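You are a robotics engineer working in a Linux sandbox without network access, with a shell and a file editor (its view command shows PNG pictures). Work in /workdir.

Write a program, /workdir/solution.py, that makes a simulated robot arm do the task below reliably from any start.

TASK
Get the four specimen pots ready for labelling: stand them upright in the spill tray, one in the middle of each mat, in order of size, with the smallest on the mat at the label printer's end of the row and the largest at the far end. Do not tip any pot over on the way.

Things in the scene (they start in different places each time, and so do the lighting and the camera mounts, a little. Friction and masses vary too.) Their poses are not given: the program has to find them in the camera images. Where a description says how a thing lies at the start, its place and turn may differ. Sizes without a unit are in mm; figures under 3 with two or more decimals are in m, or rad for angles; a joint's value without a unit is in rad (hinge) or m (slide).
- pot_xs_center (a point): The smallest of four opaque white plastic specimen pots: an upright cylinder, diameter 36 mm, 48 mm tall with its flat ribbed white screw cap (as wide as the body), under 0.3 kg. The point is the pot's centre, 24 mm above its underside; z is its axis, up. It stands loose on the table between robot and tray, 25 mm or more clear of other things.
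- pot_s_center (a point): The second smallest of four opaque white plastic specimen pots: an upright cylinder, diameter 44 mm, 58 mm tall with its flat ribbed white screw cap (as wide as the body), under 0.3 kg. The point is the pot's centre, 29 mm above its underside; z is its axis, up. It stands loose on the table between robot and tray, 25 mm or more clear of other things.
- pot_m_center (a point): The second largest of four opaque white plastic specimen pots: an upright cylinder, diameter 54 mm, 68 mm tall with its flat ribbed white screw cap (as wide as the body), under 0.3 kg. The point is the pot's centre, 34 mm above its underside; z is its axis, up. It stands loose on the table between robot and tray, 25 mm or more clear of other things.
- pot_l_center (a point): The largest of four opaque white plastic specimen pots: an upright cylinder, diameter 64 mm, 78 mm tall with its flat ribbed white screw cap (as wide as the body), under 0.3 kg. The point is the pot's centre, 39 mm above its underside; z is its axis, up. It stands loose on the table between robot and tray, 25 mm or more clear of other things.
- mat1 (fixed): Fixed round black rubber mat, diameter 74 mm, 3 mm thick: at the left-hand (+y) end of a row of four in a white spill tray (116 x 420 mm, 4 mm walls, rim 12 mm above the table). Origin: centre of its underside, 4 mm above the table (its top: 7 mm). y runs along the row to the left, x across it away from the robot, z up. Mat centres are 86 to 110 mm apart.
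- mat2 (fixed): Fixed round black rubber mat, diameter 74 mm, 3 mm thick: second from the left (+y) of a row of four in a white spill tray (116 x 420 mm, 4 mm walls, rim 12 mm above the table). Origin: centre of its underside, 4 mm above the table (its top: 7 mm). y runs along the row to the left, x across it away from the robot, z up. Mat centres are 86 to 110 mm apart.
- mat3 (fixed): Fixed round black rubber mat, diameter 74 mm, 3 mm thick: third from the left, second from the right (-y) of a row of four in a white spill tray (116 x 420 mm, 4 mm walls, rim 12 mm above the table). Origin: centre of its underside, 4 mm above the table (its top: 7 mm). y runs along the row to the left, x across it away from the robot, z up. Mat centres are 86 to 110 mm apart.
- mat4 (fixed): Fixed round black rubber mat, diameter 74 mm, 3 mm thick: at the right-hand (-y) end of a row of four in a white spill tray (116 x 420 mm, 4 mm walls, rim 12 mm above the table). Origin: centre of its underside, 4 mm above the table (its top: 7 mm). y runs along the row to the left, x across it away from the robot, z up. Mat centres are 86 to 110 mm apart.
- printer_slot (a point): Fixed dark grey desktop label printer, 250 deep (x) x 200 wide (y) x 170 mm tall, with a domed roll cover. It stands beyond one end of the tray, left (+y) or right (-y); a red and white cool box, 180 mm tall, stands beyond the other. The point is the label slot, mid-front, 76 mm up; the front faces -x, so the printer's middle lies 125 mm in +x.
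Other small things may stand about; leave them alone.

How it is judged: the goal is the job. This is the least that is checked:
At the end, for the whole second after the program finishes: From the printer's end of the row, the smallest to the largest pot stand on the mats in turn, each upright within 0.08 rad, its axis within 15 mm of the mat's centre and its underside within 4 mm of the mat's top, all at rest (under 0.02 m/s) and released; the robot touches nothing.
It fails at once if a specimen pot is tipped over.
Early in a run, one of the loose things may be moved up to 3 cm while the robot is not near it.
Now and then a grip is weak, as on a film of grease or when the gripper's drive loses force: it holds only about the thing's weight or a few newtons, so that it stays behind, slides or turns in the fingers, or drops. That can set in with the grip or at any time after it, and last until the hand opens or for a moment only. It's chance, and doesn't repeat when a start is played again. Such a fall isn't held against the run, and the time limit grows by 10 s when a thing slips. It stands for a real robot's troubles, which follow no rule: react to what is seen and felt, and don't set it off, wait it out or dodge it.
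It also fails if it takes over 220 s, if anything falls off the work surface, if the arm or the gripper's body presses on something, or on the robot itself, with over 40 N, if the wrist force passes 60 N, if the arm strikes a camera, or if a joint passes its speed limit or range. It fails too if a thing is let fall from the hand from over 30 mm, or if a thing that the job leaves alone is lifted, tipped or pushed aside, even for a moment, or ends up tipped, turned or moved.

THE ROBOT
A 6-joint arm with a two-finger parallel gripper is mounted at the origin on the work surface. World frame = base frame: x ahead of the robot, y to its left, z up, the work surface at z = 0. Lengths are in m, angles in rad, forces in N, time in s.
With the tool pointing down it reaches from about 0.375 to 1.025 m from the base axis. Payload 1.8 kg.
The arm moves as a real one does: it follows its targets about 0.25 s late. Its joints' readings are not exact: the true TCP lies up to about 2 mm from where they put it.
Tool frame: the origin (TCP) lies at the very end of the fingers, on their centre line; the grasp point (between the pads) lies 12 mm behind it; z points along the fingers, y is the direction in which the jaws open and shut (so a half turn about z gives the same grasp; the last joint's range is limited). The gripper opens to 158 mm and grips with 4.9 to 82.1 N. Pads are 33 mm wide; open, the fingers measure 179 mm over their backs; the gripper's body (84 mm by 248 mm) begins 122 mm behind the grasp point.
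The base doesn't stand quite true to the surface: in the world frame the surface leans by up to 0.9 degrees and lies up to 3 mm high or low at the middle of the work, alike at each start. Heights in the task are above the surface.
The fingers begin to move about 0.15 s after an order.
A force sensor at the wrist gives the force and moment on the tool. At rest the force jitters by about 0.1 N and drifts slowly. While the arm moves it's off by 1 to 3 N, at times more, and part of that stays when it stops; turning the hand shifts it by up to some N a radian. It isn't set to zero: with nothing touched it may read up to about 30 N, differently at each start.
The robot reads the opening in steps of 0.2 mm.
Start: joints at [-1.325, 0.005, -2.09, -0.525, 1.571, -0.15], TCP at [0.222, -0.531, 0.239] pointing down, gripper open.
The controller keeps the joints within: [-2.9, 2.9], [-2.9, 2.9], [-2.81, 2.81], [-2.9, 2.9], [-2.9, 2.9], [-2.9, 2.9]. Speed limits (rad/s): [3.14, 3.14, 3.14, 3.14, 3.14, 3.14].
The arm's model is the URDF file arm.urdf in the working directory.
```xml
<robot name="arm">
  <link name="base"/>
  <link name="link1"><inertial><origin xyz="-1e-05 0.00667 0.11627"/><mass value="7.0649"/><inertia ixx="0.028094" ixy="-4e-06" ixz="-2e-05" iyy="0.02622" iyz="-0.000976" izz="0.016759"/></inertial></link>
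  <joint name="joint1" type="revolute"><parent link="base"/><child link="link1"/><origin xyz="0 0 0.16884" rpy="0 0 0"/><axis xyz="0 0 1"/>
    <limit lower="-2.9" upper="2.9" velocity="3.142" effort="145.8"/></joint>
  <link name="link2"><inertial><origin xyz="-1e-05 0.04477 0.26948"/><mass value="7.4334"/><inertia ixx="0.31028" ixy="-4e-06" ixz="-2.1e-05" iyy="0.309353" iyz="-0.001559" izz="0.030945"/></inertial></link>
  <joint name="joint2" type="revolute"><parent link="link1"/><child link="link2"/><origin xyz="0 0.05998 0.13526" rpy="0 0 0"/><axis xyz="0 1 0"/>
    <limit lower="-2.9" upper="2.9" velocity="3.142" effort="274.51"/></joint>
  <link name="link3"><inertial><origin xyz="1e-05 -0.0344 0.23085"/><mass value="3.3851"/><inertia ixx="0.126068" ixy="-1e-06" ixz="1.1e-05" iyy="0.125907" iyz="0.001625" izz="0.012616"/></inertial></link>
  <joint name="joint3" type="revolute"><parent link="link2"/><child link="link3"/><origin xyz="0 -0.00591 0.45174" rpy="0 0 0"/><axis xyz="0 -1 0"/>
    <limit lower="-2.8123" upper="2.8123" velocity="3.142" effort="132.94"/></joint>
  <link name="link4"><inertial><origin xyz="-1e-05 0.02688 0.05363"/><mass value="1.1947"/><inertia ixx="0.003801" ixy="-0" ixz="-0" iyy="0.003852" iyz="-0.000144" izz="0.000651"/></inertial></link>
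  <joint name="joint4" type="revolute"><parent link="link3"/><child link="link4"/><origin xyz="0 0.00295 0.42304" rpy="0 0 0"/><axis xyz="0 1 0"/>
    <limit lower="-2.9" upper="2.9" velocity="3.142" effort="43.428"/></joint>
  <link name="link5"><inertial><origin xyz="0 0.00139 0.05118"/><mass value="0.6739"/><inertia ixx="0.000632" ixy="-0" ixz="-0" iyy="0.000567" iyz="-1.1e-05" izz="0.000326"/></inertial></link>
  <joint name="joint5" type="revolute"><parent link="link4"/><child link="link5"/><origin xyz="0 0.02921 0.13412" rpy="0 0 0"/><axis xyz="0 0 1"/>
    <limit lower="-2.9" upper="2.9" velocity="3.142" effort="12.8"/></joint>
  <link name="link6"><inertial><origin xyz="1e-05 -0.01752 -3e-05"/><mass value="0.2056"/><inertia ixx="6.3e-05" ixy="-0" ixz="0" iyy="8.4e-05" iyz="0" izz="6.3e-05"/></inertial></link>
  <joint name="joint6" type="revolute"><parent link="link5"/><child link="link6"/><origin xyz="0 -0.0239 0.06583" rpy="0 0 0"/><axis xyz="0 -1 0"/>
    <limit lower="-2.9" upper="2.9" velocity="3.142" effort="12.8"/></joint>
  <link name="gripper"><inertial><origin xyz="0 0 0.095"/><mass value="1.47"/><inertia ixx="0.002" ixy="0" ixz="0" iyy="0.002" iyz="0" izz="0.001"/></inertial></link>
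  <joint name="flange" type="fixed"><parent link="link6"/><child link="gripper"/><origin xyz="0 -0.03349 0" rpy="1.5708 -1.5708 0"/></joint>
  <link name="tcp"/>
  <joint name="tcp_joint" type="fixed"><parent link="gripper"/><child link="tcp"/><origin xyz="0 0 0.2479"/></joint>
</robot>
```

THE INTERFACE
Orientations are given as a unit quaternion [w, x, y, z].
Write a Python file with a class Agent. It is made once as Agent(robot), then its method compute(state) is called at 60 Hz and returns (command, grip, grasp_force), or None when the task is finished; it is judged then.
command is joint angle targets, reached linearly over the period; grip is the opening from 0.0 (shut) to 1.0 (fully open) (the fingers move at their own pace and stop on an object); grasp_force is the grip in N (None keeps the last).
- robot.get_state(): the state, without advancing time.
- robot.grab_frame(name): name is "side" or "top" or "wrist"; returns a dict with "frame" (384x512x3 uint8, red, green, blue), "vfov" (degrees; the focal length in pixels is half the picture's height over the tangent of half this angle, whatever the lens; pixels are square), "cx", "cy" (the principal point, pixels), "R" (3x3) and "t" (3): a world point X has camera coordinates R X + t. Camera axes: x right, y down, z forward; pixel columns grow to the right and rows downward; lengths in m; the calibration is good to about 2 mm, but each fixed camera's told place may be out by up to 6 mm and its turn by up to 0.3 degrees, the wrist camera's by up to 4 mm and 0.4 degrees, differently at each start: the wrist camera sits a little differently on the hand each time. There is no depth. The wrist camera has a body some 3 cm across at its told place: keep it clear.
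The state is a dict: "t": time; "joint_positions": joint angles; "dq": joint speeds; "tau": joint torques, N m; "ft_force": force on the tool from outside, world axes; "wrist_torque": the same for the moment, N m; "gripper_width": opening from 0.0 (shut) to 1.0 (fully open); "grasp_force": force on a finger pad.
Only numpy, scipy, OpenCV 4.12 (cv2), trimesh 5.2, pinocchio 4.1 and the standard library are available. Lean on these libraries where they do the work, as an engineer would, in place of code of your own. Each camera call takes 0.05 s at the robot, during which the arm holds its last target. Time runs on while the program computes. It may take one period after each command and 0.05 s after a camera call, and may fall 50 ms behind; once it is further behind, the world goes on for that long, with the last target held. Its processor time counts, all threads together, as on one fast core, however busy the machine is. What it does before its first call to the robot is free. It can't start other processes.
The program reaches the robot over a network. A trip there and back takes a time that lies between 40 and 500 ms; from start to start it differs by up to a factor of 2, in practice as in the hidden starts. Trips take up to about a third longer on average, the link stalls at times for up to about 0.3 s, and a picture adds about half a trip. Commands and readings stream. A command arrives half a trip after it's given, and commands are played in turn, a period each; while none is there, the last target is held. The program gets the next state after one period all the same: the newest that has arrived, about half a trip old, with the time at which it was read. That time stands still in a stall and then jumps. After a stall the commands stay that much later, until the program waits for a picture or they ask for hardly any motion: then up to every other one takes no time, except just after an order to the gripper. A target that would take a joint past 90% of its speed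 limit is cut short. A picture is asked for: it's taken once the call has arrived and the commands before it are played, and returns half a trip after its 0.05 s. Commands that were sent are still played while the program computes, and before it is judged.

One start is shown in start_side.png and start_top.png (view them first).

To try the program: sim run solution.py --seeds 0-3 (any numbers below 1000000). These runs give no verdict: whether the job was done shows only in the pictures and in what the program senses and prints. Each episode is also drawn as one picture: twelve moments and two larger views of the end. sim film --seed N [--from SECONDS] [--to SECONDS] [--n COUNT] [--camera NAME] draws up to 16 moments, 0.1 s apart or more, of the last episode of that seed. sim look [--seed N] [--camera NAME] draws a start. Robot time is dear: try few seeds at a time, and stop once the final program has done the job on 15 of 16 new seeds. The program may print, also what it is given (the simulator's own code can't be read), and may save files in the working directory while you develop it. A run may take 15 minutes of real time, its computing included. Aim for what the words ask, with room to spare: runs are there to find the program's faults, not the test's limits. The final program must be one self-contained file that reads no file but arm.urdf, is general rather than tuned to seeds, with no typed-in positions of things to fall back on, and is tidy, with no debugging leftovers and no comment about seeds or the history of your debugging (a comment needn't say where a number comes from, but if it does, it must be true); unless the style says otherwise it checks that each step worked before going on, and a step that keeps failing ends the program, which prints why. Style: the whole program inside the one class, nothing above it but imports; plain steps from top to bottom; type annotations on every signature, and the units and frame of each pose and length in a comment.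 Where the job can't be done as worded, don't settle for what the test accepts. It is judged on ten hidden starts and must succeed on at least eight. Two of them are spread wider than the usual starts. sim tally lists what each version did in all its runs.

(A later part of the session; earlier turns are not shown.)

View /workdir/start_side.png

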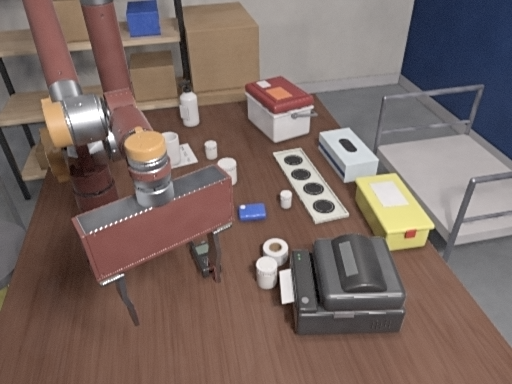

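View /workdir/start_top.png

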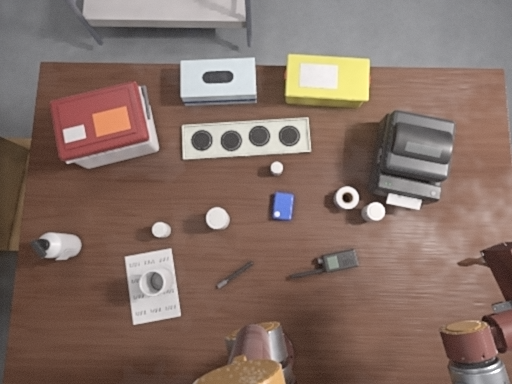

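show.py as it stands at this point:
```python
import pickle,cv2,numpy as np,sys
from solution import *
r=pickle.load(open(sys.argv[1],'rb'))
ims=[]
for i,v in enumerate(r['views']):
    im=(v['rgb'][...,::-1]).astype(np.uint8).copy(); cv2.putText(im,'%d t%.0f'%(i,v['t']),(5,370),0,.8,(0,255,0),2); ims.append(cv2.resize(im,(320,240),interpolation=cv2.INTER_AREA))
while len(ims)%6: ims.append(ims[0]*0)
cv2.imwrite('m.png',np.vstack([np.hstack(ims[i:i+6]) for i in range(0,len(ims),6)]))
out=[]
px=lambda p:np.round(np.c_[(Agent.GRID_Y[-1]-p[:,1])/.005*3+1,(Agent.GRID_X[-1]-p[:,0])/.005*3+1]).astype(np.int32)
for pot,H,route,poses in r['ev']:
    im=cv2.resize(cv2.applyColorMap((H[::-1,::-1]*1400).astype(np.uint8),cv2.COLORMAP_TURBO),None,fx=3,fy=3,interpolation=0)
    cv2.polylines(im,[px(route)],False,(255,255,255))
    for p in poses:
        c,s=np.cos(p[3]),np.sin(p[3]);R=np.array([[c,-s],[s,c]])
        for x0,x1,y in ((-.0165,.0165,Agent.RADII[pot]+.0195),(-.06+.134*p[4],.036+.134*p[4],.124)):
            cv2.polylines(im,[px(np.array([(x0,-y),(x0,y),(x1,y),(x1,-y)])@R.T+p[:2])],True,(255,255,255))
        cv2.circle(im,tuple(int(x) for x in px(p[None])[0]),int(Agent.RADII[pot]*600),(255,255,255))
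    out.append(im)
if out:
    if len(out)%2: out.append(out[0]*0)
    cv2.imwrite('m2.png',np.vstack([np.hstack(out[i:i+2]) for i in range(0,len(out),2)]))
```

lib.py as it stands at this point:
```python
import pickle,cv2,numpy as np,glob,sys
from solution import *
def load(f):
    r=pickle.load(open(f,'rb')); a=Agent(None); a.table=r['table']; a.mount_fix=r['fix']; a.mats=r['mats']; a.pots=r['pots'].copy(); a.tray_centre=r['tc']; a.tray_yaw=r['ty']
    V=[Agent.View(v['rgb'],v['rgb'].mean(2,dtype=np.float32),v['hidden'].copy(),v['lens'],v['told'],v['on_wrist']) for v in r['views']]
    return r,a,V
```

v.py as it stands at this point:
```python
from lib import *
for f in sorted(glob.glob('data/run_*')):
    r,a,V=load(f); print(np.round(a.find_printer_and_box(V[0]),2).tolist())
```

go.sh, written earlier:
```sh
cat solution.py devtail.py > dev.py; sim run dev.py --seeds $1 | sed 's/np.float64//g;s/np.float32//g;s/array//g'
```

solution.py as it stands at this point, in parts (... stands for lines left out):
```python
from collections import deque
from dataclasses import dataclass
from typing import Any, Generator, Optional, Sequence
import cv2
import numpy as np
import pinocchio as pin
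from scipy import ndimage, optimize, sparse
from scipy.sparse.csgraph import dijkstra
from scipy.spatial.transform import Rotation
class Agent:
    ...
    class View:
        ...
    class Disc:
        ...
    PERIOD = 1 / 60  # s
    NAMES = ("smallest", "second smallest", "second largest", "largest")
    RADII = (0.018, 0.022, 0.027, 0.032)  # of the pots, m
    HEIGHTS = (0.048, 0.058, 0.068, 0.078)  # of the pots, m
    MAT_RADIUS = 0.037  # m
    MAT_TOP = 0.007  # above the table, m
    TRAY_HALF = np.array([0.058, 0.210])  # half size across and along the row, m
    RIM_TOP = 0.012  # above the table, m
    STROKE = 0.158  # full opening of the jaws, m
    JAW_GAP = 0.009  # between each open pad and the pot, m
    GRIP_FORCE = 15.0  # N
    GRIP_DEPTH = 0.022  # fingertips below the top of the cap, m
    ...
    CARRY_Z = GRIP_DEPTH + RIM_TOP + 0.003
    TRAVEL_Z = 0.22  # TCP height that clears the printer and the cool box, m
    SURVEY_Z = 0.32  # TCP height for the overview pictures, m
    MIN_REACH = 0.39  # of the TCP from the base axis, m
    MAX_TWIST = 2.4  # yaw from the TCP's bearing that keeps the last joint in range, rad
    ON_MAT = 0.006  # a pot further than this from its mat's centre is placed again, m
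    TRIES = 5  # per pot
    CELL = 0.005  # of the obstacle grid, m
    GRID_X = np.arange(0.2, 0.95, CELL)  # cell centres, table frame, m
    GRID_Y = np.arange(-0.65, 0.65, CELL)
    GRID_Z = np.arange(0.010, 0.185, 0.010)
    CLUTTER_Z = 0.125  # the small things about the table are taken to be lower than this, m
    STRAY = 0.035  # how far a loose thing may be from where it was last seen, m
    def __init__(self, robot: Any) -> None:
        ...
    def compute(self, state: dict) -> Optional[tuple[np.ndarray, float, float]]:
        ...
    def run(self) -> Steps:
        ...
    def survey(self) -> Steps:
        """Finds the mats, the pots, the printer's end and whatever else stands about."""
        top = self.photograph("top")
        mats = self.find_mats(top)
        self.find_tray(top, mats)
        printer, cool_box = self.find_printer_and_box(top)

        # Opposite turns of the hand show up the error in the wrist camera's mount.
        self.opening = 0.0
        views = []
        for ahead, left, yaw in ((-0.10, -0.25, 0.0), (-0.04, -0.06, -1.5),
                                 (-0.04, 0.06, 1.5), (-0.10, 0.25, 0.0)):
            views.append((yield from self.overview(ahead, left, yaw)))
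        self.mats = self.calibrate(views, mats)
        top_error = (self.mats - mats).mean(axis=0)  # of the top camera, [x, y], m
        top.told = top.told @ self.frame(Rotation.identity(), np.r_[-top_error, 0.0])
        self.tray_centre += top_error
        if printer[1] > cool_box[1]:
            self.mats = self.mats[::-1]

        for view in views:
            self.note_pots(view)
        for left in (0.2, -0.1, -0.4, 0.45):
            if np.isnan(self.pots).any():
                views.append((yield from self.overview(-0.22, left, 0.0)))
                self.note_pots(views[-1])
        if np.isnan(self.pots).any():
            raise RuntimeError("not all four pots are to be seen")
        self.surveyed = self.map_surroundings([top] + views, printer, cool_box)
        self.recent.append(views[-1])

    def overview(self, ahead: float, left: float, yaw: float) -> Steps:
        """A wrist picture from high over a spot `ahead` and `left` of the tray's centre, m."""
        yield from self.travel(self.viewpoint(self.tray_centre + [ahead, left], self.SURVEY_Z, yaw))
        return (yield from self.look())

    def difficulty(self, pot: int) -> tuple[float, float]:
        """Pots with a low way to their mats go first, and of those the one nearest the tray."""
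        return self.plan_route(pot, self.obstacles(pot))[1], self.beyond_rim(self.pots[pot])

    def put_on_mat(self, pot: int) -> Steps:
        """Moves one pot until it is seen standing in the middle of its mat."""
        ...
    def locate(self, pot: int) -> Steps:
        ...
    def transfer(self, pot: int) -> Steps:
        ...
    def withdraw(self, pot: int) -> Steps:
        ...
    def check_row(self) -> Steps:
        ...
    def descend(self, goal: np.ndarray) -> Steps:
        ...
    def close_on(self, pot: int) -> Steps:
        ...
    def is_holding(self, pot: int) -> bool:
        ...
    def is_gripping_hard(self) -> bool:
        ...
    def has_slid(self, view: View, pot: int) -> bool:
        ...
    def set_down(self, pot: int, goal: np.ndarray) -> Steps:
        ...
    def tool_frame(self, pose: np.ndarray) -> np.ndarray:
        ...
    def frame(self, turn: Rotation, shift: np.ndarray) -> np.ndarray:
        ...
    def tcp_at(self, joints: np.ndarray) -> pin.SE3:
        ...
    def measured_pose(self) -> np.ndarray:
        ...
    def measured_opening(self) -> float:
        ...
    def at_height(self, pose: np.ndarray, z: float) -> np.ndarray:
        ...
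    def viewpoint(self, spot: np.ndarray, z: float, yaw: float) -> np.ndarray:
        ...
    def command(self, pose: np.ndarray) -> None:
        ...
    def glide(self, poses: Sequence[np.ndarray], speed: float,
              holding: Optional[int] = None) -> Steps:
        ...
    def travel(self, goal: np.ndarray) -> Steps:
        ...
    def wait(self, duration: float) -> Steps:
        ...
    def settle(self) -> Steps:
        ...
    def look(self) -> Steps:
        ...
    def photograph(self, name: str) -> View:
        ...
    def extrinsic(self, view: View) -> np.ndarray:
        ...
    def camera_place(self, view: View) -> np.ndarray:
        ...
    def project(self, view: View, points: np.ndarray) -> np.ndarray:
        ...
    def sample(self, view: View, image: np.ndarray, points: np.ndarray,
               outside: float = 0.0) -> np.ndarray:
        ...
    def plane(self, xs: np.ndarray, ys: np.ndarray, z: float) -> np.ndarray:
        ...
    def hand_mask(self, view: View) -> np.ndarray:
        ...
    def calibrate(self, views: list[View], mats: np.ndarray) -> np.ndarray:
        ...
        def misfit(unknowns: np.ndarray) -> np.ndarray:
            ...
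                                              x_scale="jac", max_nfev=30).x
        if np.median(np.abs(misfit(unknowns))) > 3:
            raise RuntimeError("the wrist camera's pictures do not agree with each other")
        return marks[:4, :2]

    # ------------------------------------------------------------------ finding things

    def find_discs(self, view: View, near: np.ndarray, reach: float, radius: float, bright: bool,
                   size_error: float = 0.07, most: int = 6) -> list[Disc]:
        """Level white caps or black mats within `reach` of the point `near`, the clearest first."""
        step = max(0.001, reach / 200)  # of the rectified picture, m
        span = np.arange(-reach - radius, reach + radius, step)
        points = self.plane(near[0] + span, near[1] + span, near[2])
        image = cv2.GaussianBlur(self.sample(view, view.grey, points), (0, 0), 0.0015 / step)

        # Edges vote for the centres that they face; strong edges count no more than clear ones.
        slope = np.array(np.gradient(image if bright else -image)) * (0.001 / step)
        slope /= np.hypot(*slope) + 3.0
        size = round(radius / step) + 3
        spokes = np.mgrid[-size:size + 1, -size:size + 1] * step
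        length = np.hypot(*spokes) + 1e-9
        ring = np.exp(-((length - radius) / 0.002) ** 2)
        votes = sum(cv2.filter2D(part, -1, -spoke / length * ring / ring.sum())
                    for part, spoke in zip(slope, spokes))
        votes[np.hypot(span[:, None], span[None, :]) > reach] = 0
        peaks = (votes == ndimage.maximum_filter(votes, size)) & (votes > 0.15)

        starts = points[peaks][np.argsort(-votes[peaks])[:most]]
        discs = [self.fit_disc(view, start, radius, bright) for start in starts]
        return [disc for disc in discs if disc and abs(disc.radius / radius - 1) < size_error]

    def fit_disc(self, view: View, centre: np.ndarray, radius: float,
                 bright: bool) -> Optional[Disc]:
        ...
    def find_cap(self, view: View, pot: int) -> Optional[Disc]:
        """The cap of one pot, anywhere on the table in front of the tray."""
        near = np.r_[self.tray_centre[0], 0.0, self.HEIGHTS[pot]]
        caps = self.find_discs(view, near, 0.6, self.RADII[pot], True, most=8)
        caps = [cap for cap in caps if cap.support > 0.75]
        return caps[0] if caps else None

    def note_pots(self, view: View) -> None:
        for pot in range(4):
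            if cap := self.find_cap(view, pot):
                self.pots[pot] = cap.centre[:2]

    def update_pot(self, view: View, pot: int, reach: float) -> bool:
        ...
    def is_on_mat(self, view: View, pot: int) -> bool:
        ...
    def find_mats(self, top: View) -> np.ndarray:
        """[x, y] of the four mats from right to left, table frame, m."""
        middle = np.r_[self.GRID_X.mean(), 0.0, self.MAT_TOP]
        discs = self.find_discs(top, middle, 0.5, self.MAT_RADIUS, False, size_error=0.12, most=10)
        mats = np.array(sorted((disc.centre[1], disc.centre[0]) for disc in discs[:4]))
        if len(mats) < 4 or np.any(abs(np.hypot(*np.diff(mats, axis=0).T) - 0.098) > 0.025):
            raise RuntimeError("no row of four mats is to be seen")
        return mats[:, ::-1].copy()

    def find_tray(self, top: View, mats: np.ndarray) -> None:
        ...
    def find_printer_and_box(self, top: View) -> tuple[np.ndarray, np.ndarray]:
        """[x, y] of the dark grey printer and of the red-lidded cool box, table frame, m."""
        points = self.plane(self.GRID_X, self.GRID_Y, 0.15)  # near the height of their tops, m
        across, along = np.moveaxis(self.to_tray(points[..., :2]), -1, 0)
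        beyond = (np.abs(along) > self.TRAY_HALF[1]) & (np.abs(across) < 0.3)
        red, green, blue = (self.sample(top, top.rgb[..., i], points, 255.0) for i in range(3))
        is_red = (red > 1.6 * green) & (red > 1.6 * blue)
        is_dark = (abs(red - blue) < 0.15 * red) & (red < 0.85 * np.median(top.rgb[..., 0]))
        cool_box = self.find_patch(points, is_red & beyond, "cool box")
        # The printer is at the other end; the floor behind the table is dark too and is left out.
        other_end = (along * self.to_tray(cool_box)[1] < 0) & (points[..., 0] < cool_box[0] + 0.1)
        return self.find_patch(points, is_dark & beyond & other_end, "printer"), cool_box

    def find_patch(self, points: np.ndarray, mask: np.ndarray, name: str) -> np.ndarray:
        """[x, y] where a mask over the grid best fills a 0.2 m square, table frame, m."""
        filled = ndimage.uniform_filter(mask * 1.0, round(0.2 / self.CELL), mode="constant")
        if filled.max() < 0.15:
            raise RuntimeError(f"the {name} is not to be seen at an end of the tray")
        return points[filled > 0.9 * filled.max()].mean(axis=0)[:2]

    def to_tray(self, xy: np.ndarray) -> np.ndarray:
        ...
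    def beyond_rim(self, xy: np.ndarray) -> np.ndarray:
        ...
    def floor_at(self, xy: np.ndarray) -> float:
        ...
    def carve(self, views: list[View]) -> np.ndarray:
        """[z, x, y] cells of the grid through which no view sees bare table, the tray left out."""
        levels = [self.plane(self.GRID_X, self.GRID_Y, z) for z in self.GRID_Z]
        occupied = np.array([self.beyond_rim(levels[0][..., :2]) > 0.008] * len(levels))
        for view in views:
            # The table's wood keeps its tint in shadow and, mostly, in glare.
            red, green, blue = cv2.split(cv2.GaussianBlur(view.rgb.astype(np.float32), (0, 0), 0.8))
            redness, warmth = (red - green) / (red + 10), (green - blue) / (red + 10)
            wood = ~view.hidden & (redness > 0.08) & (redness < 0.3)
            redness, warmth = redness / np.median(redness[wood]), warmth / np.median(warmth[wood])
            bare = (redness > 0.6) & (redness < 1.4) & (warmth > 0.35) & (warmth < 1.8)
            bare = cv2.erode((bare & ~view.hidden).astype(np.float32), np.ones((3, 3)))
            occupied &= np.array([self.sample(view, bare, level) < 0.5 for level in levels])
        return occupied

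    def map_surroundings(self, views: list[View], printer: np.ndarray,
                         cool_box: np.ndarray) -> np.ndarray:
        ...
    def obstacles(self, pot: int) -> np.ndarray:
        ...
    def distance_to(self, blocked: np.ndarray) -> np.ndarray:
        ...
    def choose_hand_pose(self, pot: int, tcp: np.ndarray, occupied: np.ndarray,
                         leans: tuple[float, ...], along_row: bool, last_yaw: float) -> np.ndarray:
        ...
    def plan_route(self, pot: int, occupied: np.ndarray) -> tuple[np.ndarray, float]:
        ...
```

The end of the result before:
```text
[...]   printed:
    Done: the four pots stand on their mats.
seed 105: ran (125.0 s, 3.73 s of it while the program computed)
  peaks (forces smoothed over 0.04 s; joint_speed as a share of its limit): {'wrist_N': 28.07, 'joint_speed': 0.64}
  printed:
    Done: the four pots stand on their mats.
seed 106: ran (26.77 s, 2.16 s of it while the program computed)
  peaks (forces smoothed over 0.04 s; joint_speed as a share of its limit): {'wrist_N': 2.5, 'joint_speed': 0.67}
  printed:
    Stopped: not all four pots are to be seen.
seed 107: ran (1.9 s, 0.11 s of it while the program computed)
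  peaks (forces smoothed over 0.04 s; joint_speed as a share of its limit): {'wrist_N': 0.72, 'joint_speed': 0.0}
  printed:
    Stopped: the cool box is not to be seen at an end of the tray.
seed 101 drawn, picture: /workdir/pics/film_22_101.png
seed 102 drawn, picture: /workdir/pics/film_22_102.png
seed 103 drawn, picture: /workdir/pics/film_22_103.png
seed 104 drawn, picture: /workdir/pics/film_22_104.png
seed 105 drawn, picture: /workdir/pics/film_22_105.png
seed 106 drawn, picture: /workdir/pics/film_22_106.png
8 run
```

```bash
cd /workdir; for s in 100 106 107; do sim look --seed $s --camera top; done | tee l.txt; python3 -c "
import cv2,numpy as np
im=[cv2.imread(l.split()[1]) for l in open('l.txt')]
cv2.imwrite('m3.png',np.hstack(im))"; sh go.sh 106; python3 show.py $(ls -t data/run* | head -1)
```

View /workdir/m3.png

View /workdir/m.png

```text
picture: /workdir/pics/look_11.png
picture: /workdir/pics/look_12.png
picture: /workdir/pics/look_13.png
seed 106: ran (27.37 s, 2.15 s of it while the program computed)
  peaks (forces smoothed over 0.04 s; joint_speed as a share of its limit): {'wrist_N': 2.5, 'joint_speed': 0.67}
  printed:
    Stopped: not all four pots are to be seen.
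    data/run_0.5282_0.0524_14736.pkl
seed 106 drawn, picture: /workdir/pics/film_23_106.png
1 run
```

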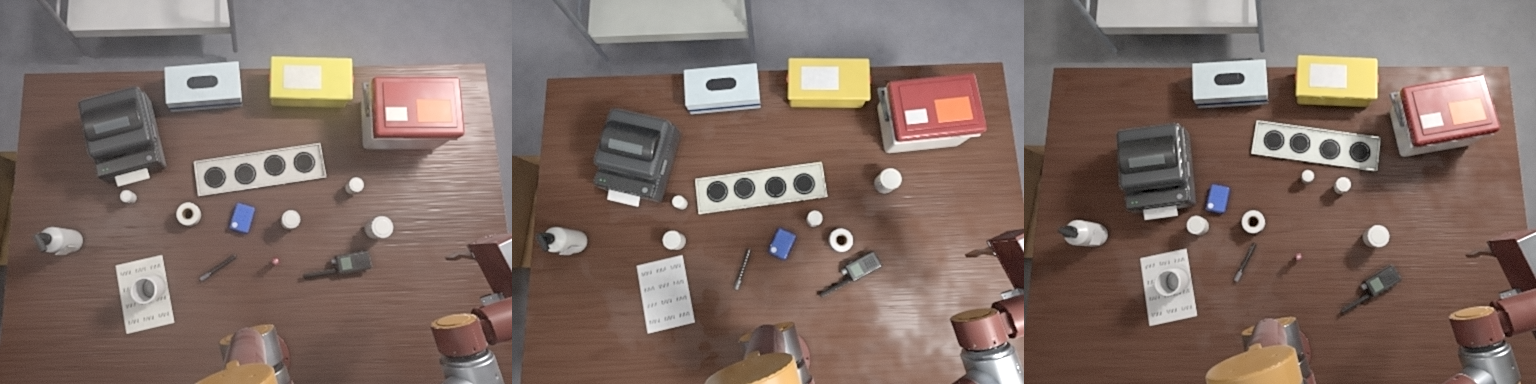

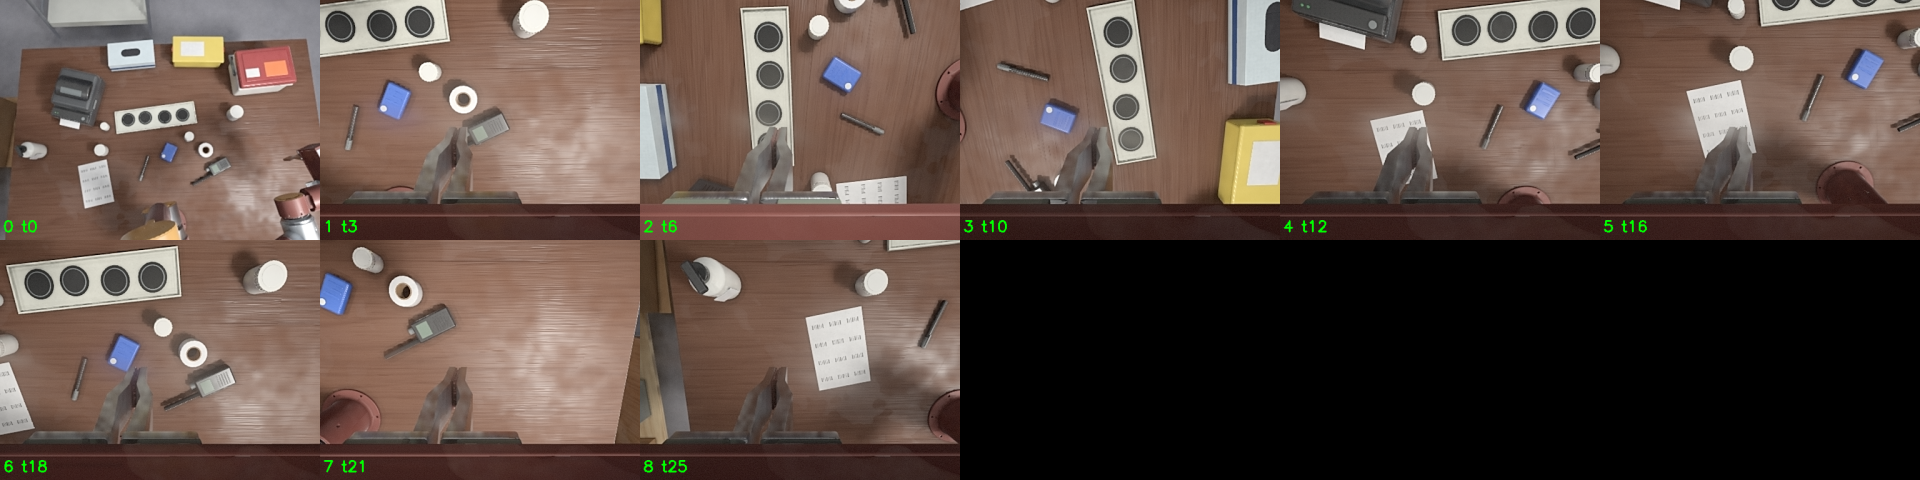

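```bash
cd /workdir; mkdir -p tops; for s in $(seq 200 259) 100 107; do p=$(sim look --seed $s --camera top | cut -d' ' -f2); mv $p tops/$s.png; done; cat > v.py <<'E'
from lib import *
r,a,V=load('data/run_0.5282_0.0524_14736.pkl'); print(a.pots)
for i,v in enumerate(V):
    for p in range(4):
        print(i,p,[(c.centre[:2].round(3).tolist(),round(float(c.radius*1e3),1),round(float(c.support),2)) for c in a.find_discs(v,np.r_[.53,0,a.HEIGHTS[p]],.6,a.RADII[p],True,.15,8)])
ims=[cv2.resize(cv2.imread(f),(256,192),interpolation=cv2.INTER_AREA) for f in sorted(glob.glob('tops/2*'))[:56]]
cv2.imwrite('m.png',np.vstack([np.hstack(ims[i:i+7]) for i in range(0,56,7)]))
E
python3 v.py
```

View /workdir/m.png

```text
[[        nan         nan]
 [ 0.41926302 -0.11472774]
 [ 0.36945431  0.30053428]
 [ 0.5328035  -0.35289976]]
0 0 [([0.493, 0.447], 18.2, 0.57), ([0.683, 0.522], 17.5, 0.57), ([0.662, 0.444], 17.8, 0.57)]
0 1 [([0.418, -0.12], 23.2, 0.93), ([0.482, 0.301], 22.3, 0.53)]
0 2 [([0.364, 0.32], 28.2, 0.94), ([0.417, -0.119], 23.0, 0.93)]
0 3 [([0.53, -0.356], 33.0, 0.99)]
1 0 []
1 1 [([0.419, -0.115], 22.3, 0.89)]
1 2 []
1 3 [([0.533, -0.353], 32.2, 0.83)]
2 0 []
2 1 [([0.419, -0.116], 22.0, 0.99), ([0.377, 0.271], 24.7, 0.56)]
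2 2 [([0.379, 0.266], 24.7, 0.58)]
2 3 []
3 0 []
3 1 []
3 2 []
3 3 []
4 0 [([0.484, 0.313], 19.1, 0.68)]
4 1 [([0.482, 0.312], 18.8, 0.67)]
4 2 [([0.368, 0.302], 27.4, 0.94)]
4 3 []
5 0 []
5 1 []
5 2 [([0.368, 0.302], 27.6, 1.0)]
5 3 []
6 0 []
6 1 [([0.419, -0.116], 22.3, 0.96), ([0.378, 0.262], 24.5, 0.57)]
6 2 [([0.379, 0.255], 24.3, 0.54)]
6 3 [([0.533, -0.353], 32.1, 0.99)]
7 0 []
7 1 [([0.419, -0.115], 22.0, 0.92)]
7 2 [([0.416, -0.122], 23.3, 0.6)]
7 3 []
8 0 []
8 1 []
8 2 [([0.369, 0.301], 27.1, 0.96)]
8 3 []
```

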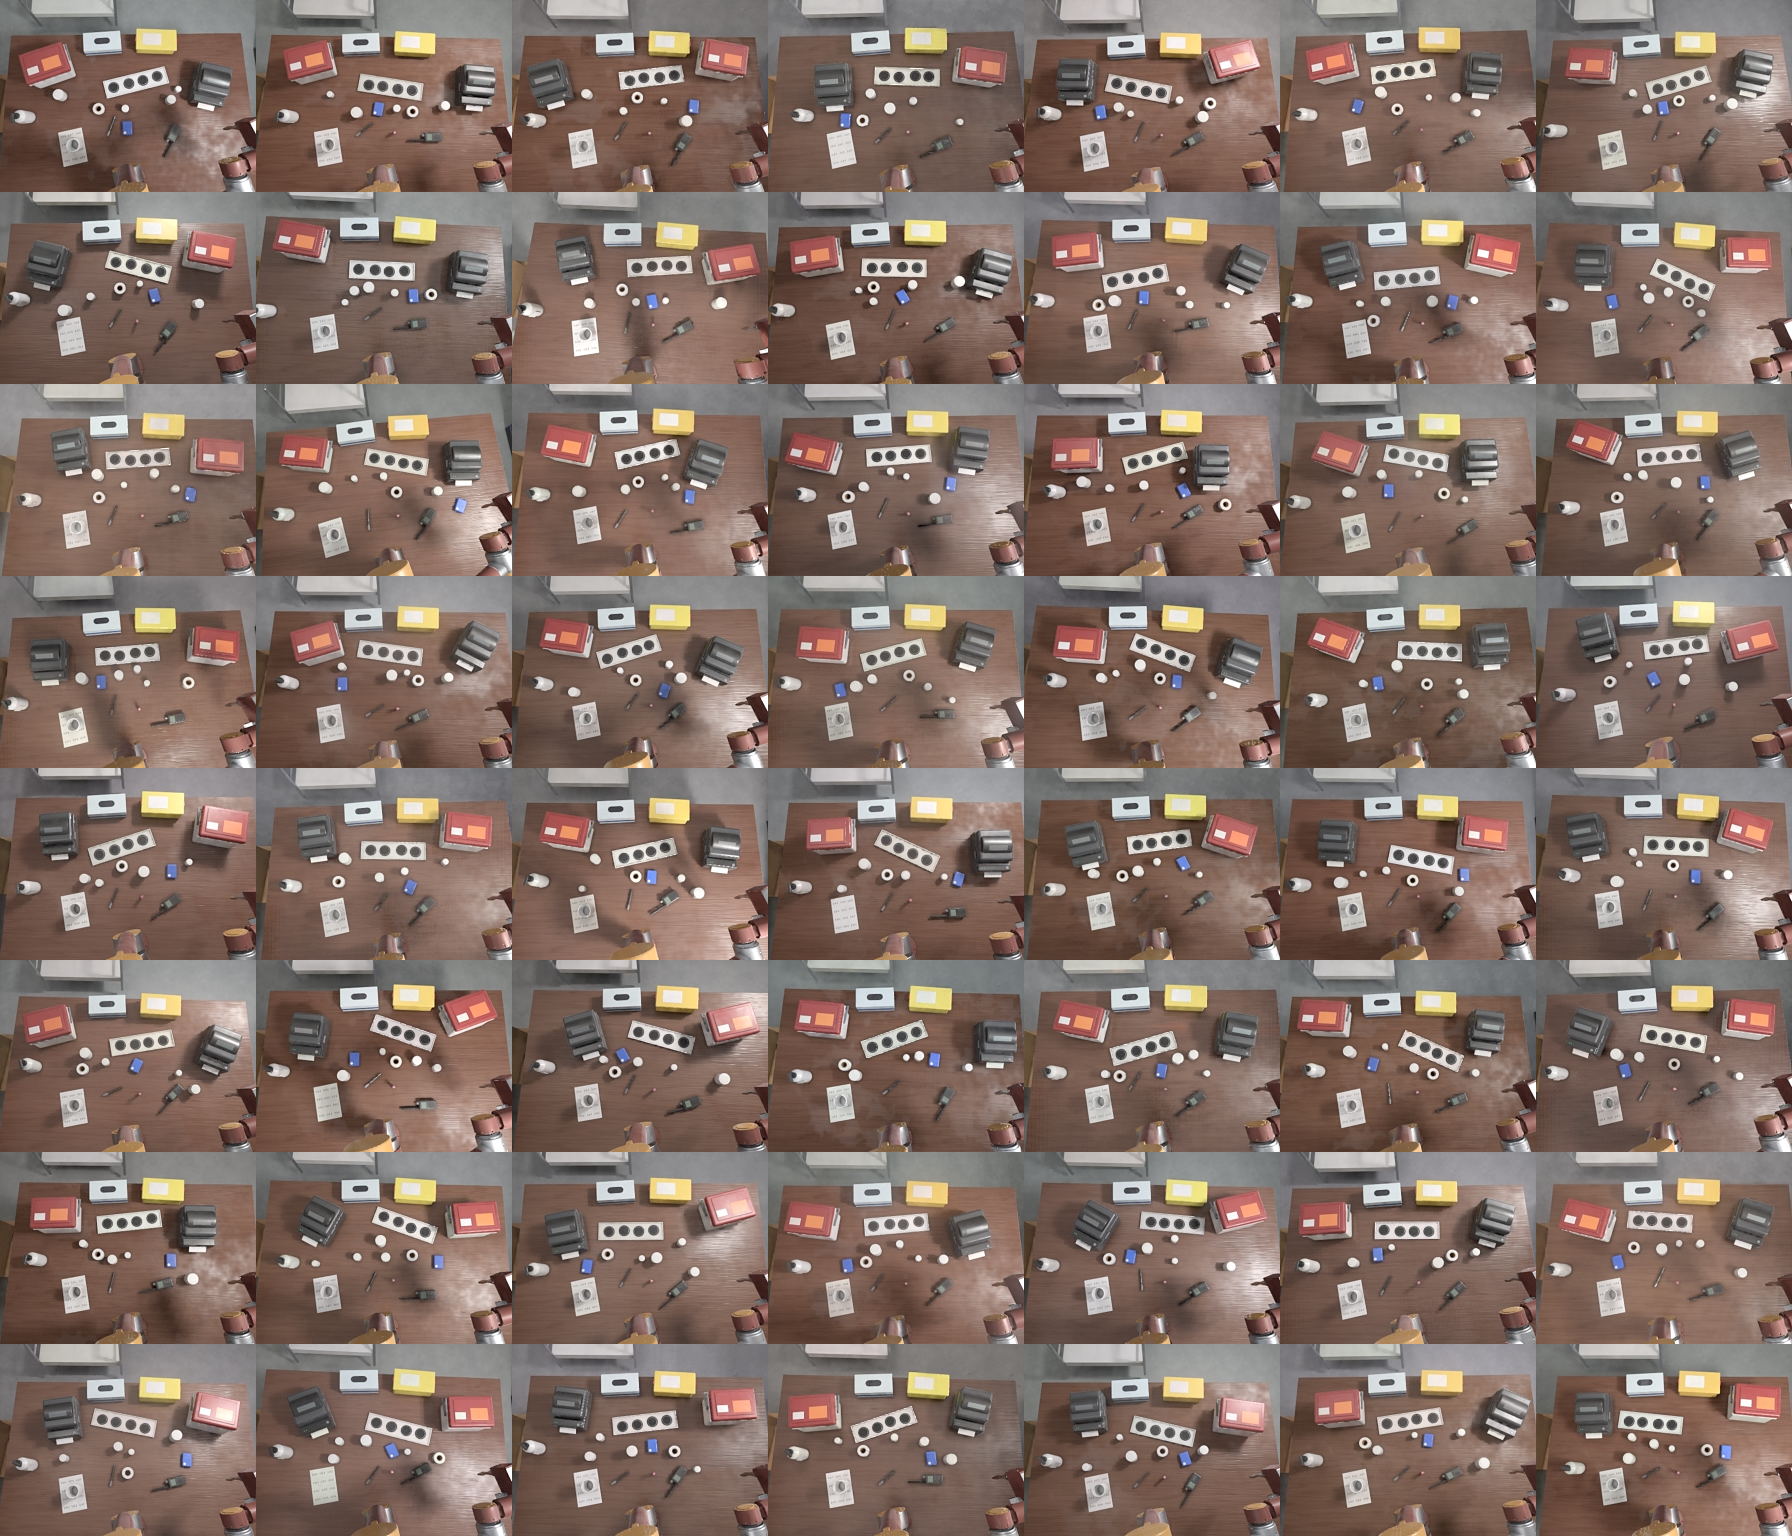

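```bash
cd /workdir; python3 - <<'E'
s=open('solution.py').read()
def rep(a,b):
    global s
    assert s.count(a)==1,a
    s=s.replace(a,b)
def between(a,b,new):
    global s
    i=s.index(a); j=s.index(b,i); s=s[:i]+new+s[j:]
between("    def find_discs","        step = max(0.001",'''    def find_round_spots(self, view: View, near: np.ndarray, reach: float, radius: float,
                         bright: bool) -> tuple[np.ndarray, np.ndarray]:
        """Level, roundish spots within `reach` of the point `near`: [x, y, z] of each and its vote.

        The most voted for come first.
        """
''')
between("        starts = points[peaks]","        return [disc for",'''        order = np.argsort(-votes[peaks])
        return points[peaks][order], votes[peaks][order]

    def find_discs(self, view: View, near: np.ndarray, reach: float, radius: float, bright: bool,
                   size_error: float = 0.07) -> list[Disc]:
        """White caps or black mats within `reach` of the point `near`, the clearest first."""
        spots, _ = self.find_round_spots(view, near, reach, radius, bright)
        discs = [self.fit_disc(view, spot, radius, bright) for spot in spots[:10]]
''')
rep(", True, most=8)",", True)")
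rep(", size_error=0.12, most=10)",", size_error=0.12)")
between("        for left in (0.2,","        if np.isnan(self.pots).any():\n            raise",'''        for spot in self.find_likely_pots(top):
            # A pot that was hidden or unclear so far is looked for from straight above.
            known = np.linalg.norm(self.pots - spot, axis=1) < 0.045
            if np.isnan(self.pots).any() and not known.any():
                yield from self.travel(self.viewpoint(spot, self.TRAVEL_Z, 0.0))
                views.append((yield from self.look()))
                self.note_pots(views[-1])
''')
rep('''            views.append((yield from self.overview(ahead, left, yaw)))
''','''            spot = self.tray_centre + [ahead, left]  # [x, y] under the camera, table frame, m
            yield from self.travel(self.viewpoint(spot, self.SURVEY_Z, yaw))
            views.append((yield from self.look()))
''')
between("    def overview","    def difficulty","")
rep('''    def note_pots(''','''    def find_likely_pots(self, top: View) -> list[np.ndarray]:
        """[x, y] of the roundest white spots in front of the tray, table frame, m."""
        found = [self.find_round_spots(top, np.r_[self.tray_centre[0], 0.0, height], 0.6, radius,
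                                       True) for radius, height in zip(self.RADII, self.HEIGHTS)]
        spots, votes = (np.concatenate(part) for part in zip(*found))
        likely: list[np.ndarray] = []
        for xy in spots[np.argsort(-votes), :2]:
            in_front = self.beyond_rim(xy) > 0.02 and self.to_tray(xy)[0] < 0.1
            in_reach = np.hypot(*xy) > self.MIN_REACH - 0.03 and xy[0] > self.GRID_X[0]
            if in_front and in_reach and all(np.hypot(*(xy - other)) > 0.04 for other in likely):
                likely.append(xy)
        return likely[:9]

    def note_pots(''')
rep("        is_red = (red > 1.6 * green) & (red > 1.6 * blue)\n","        is_red = self.sample(top, self.red_plastic(top), points) > 0.5\n")
rep("red, green, blue = (self.sample(top, top.rgb[..., i], points, 255.0) for i in range(3))","red, blue = (self.sample(top, top.rgb[..., i], points, 255.0) for i in (0, 2))")
rep('''    def find_patch(''','''    def red_plastic(self, view: View) -> np.ndarray:
        """The pixels far redder than the wood. Glare adds white, which leaves this excess be."""
        red, green, blue = cv2.split(cv2.GaussianBlur(view.rgb.astype(np.float32), (0, 0), 0.8))
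        return (red - green > 40) & (green - blue < 0.2 * (red - green))

    def find_patch(''')
rep('''            bare = cv2.erode((bare & ~view.hidden).astype(np.float32), np.ones((3, 3)))
''','''            bare &= ~view.hidden & ~self.red_plastic(view)
            bare = cv2.erode(bare.astype(np.float32), np.ones((3, 3)))
''')
open('solution.py','w').write(s)
E
cat > v.py <<'E'
from lib import *
r,a,V=load('data/run_0.5282_0.0524_14736.pkl'); t=V[0]; a.table=np.eye(4); ims=[]
for f in sorted(glob.glob('tops/*')):
    im=cv2.imread(f); rgb=im[...,::-1].copy(); top=Agent.View(rgb,rgb.mean(2,dtype=np.float32),t.hidden,t.lens,t.told,False)
    red=a.red_plastic(top); im[red]=(255,0,255)
    try:
        m=a.find_mats(top); a.find_tray(top,m); p,b=a.find_printer_and_box(top)
        for xy,c in ((p,(0,255,255)),(b,(0,255,0))): cv2.circle(im,tuple(a.project(top,np.r_[xy,.15]).astype(int).tolist()),8,c,-1)
        for i,xy in enumerate(a.find_likely_pots(top)): cv2.putText(im,str(i),tuple((a.project(top,np.r_[xy,.06])+[-5,5]).astype(int).tolist()),0,.6,(0,0,255) if i<5 else (0,200,0),2)
    except RuntimeError as e: print(f,e)
    ims.append(cv2.resize(im[50:300],(384,188),interpolation=cv2.INTER_AREA))
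while len(ims)%5: ims.append(ims[0]*0)
cv2.imwrite('m.png',np.vstack([np.hstack(ims[i:i+5]) for i in range(0,35,5)]));cv2.imwrite('m2.png',np.vstack([np.hstack(ims[i:i+5]) for i in range(35,65,5)]))
E
python3 v.py
```

View /workdir/m.png

View /workdir/m2.png

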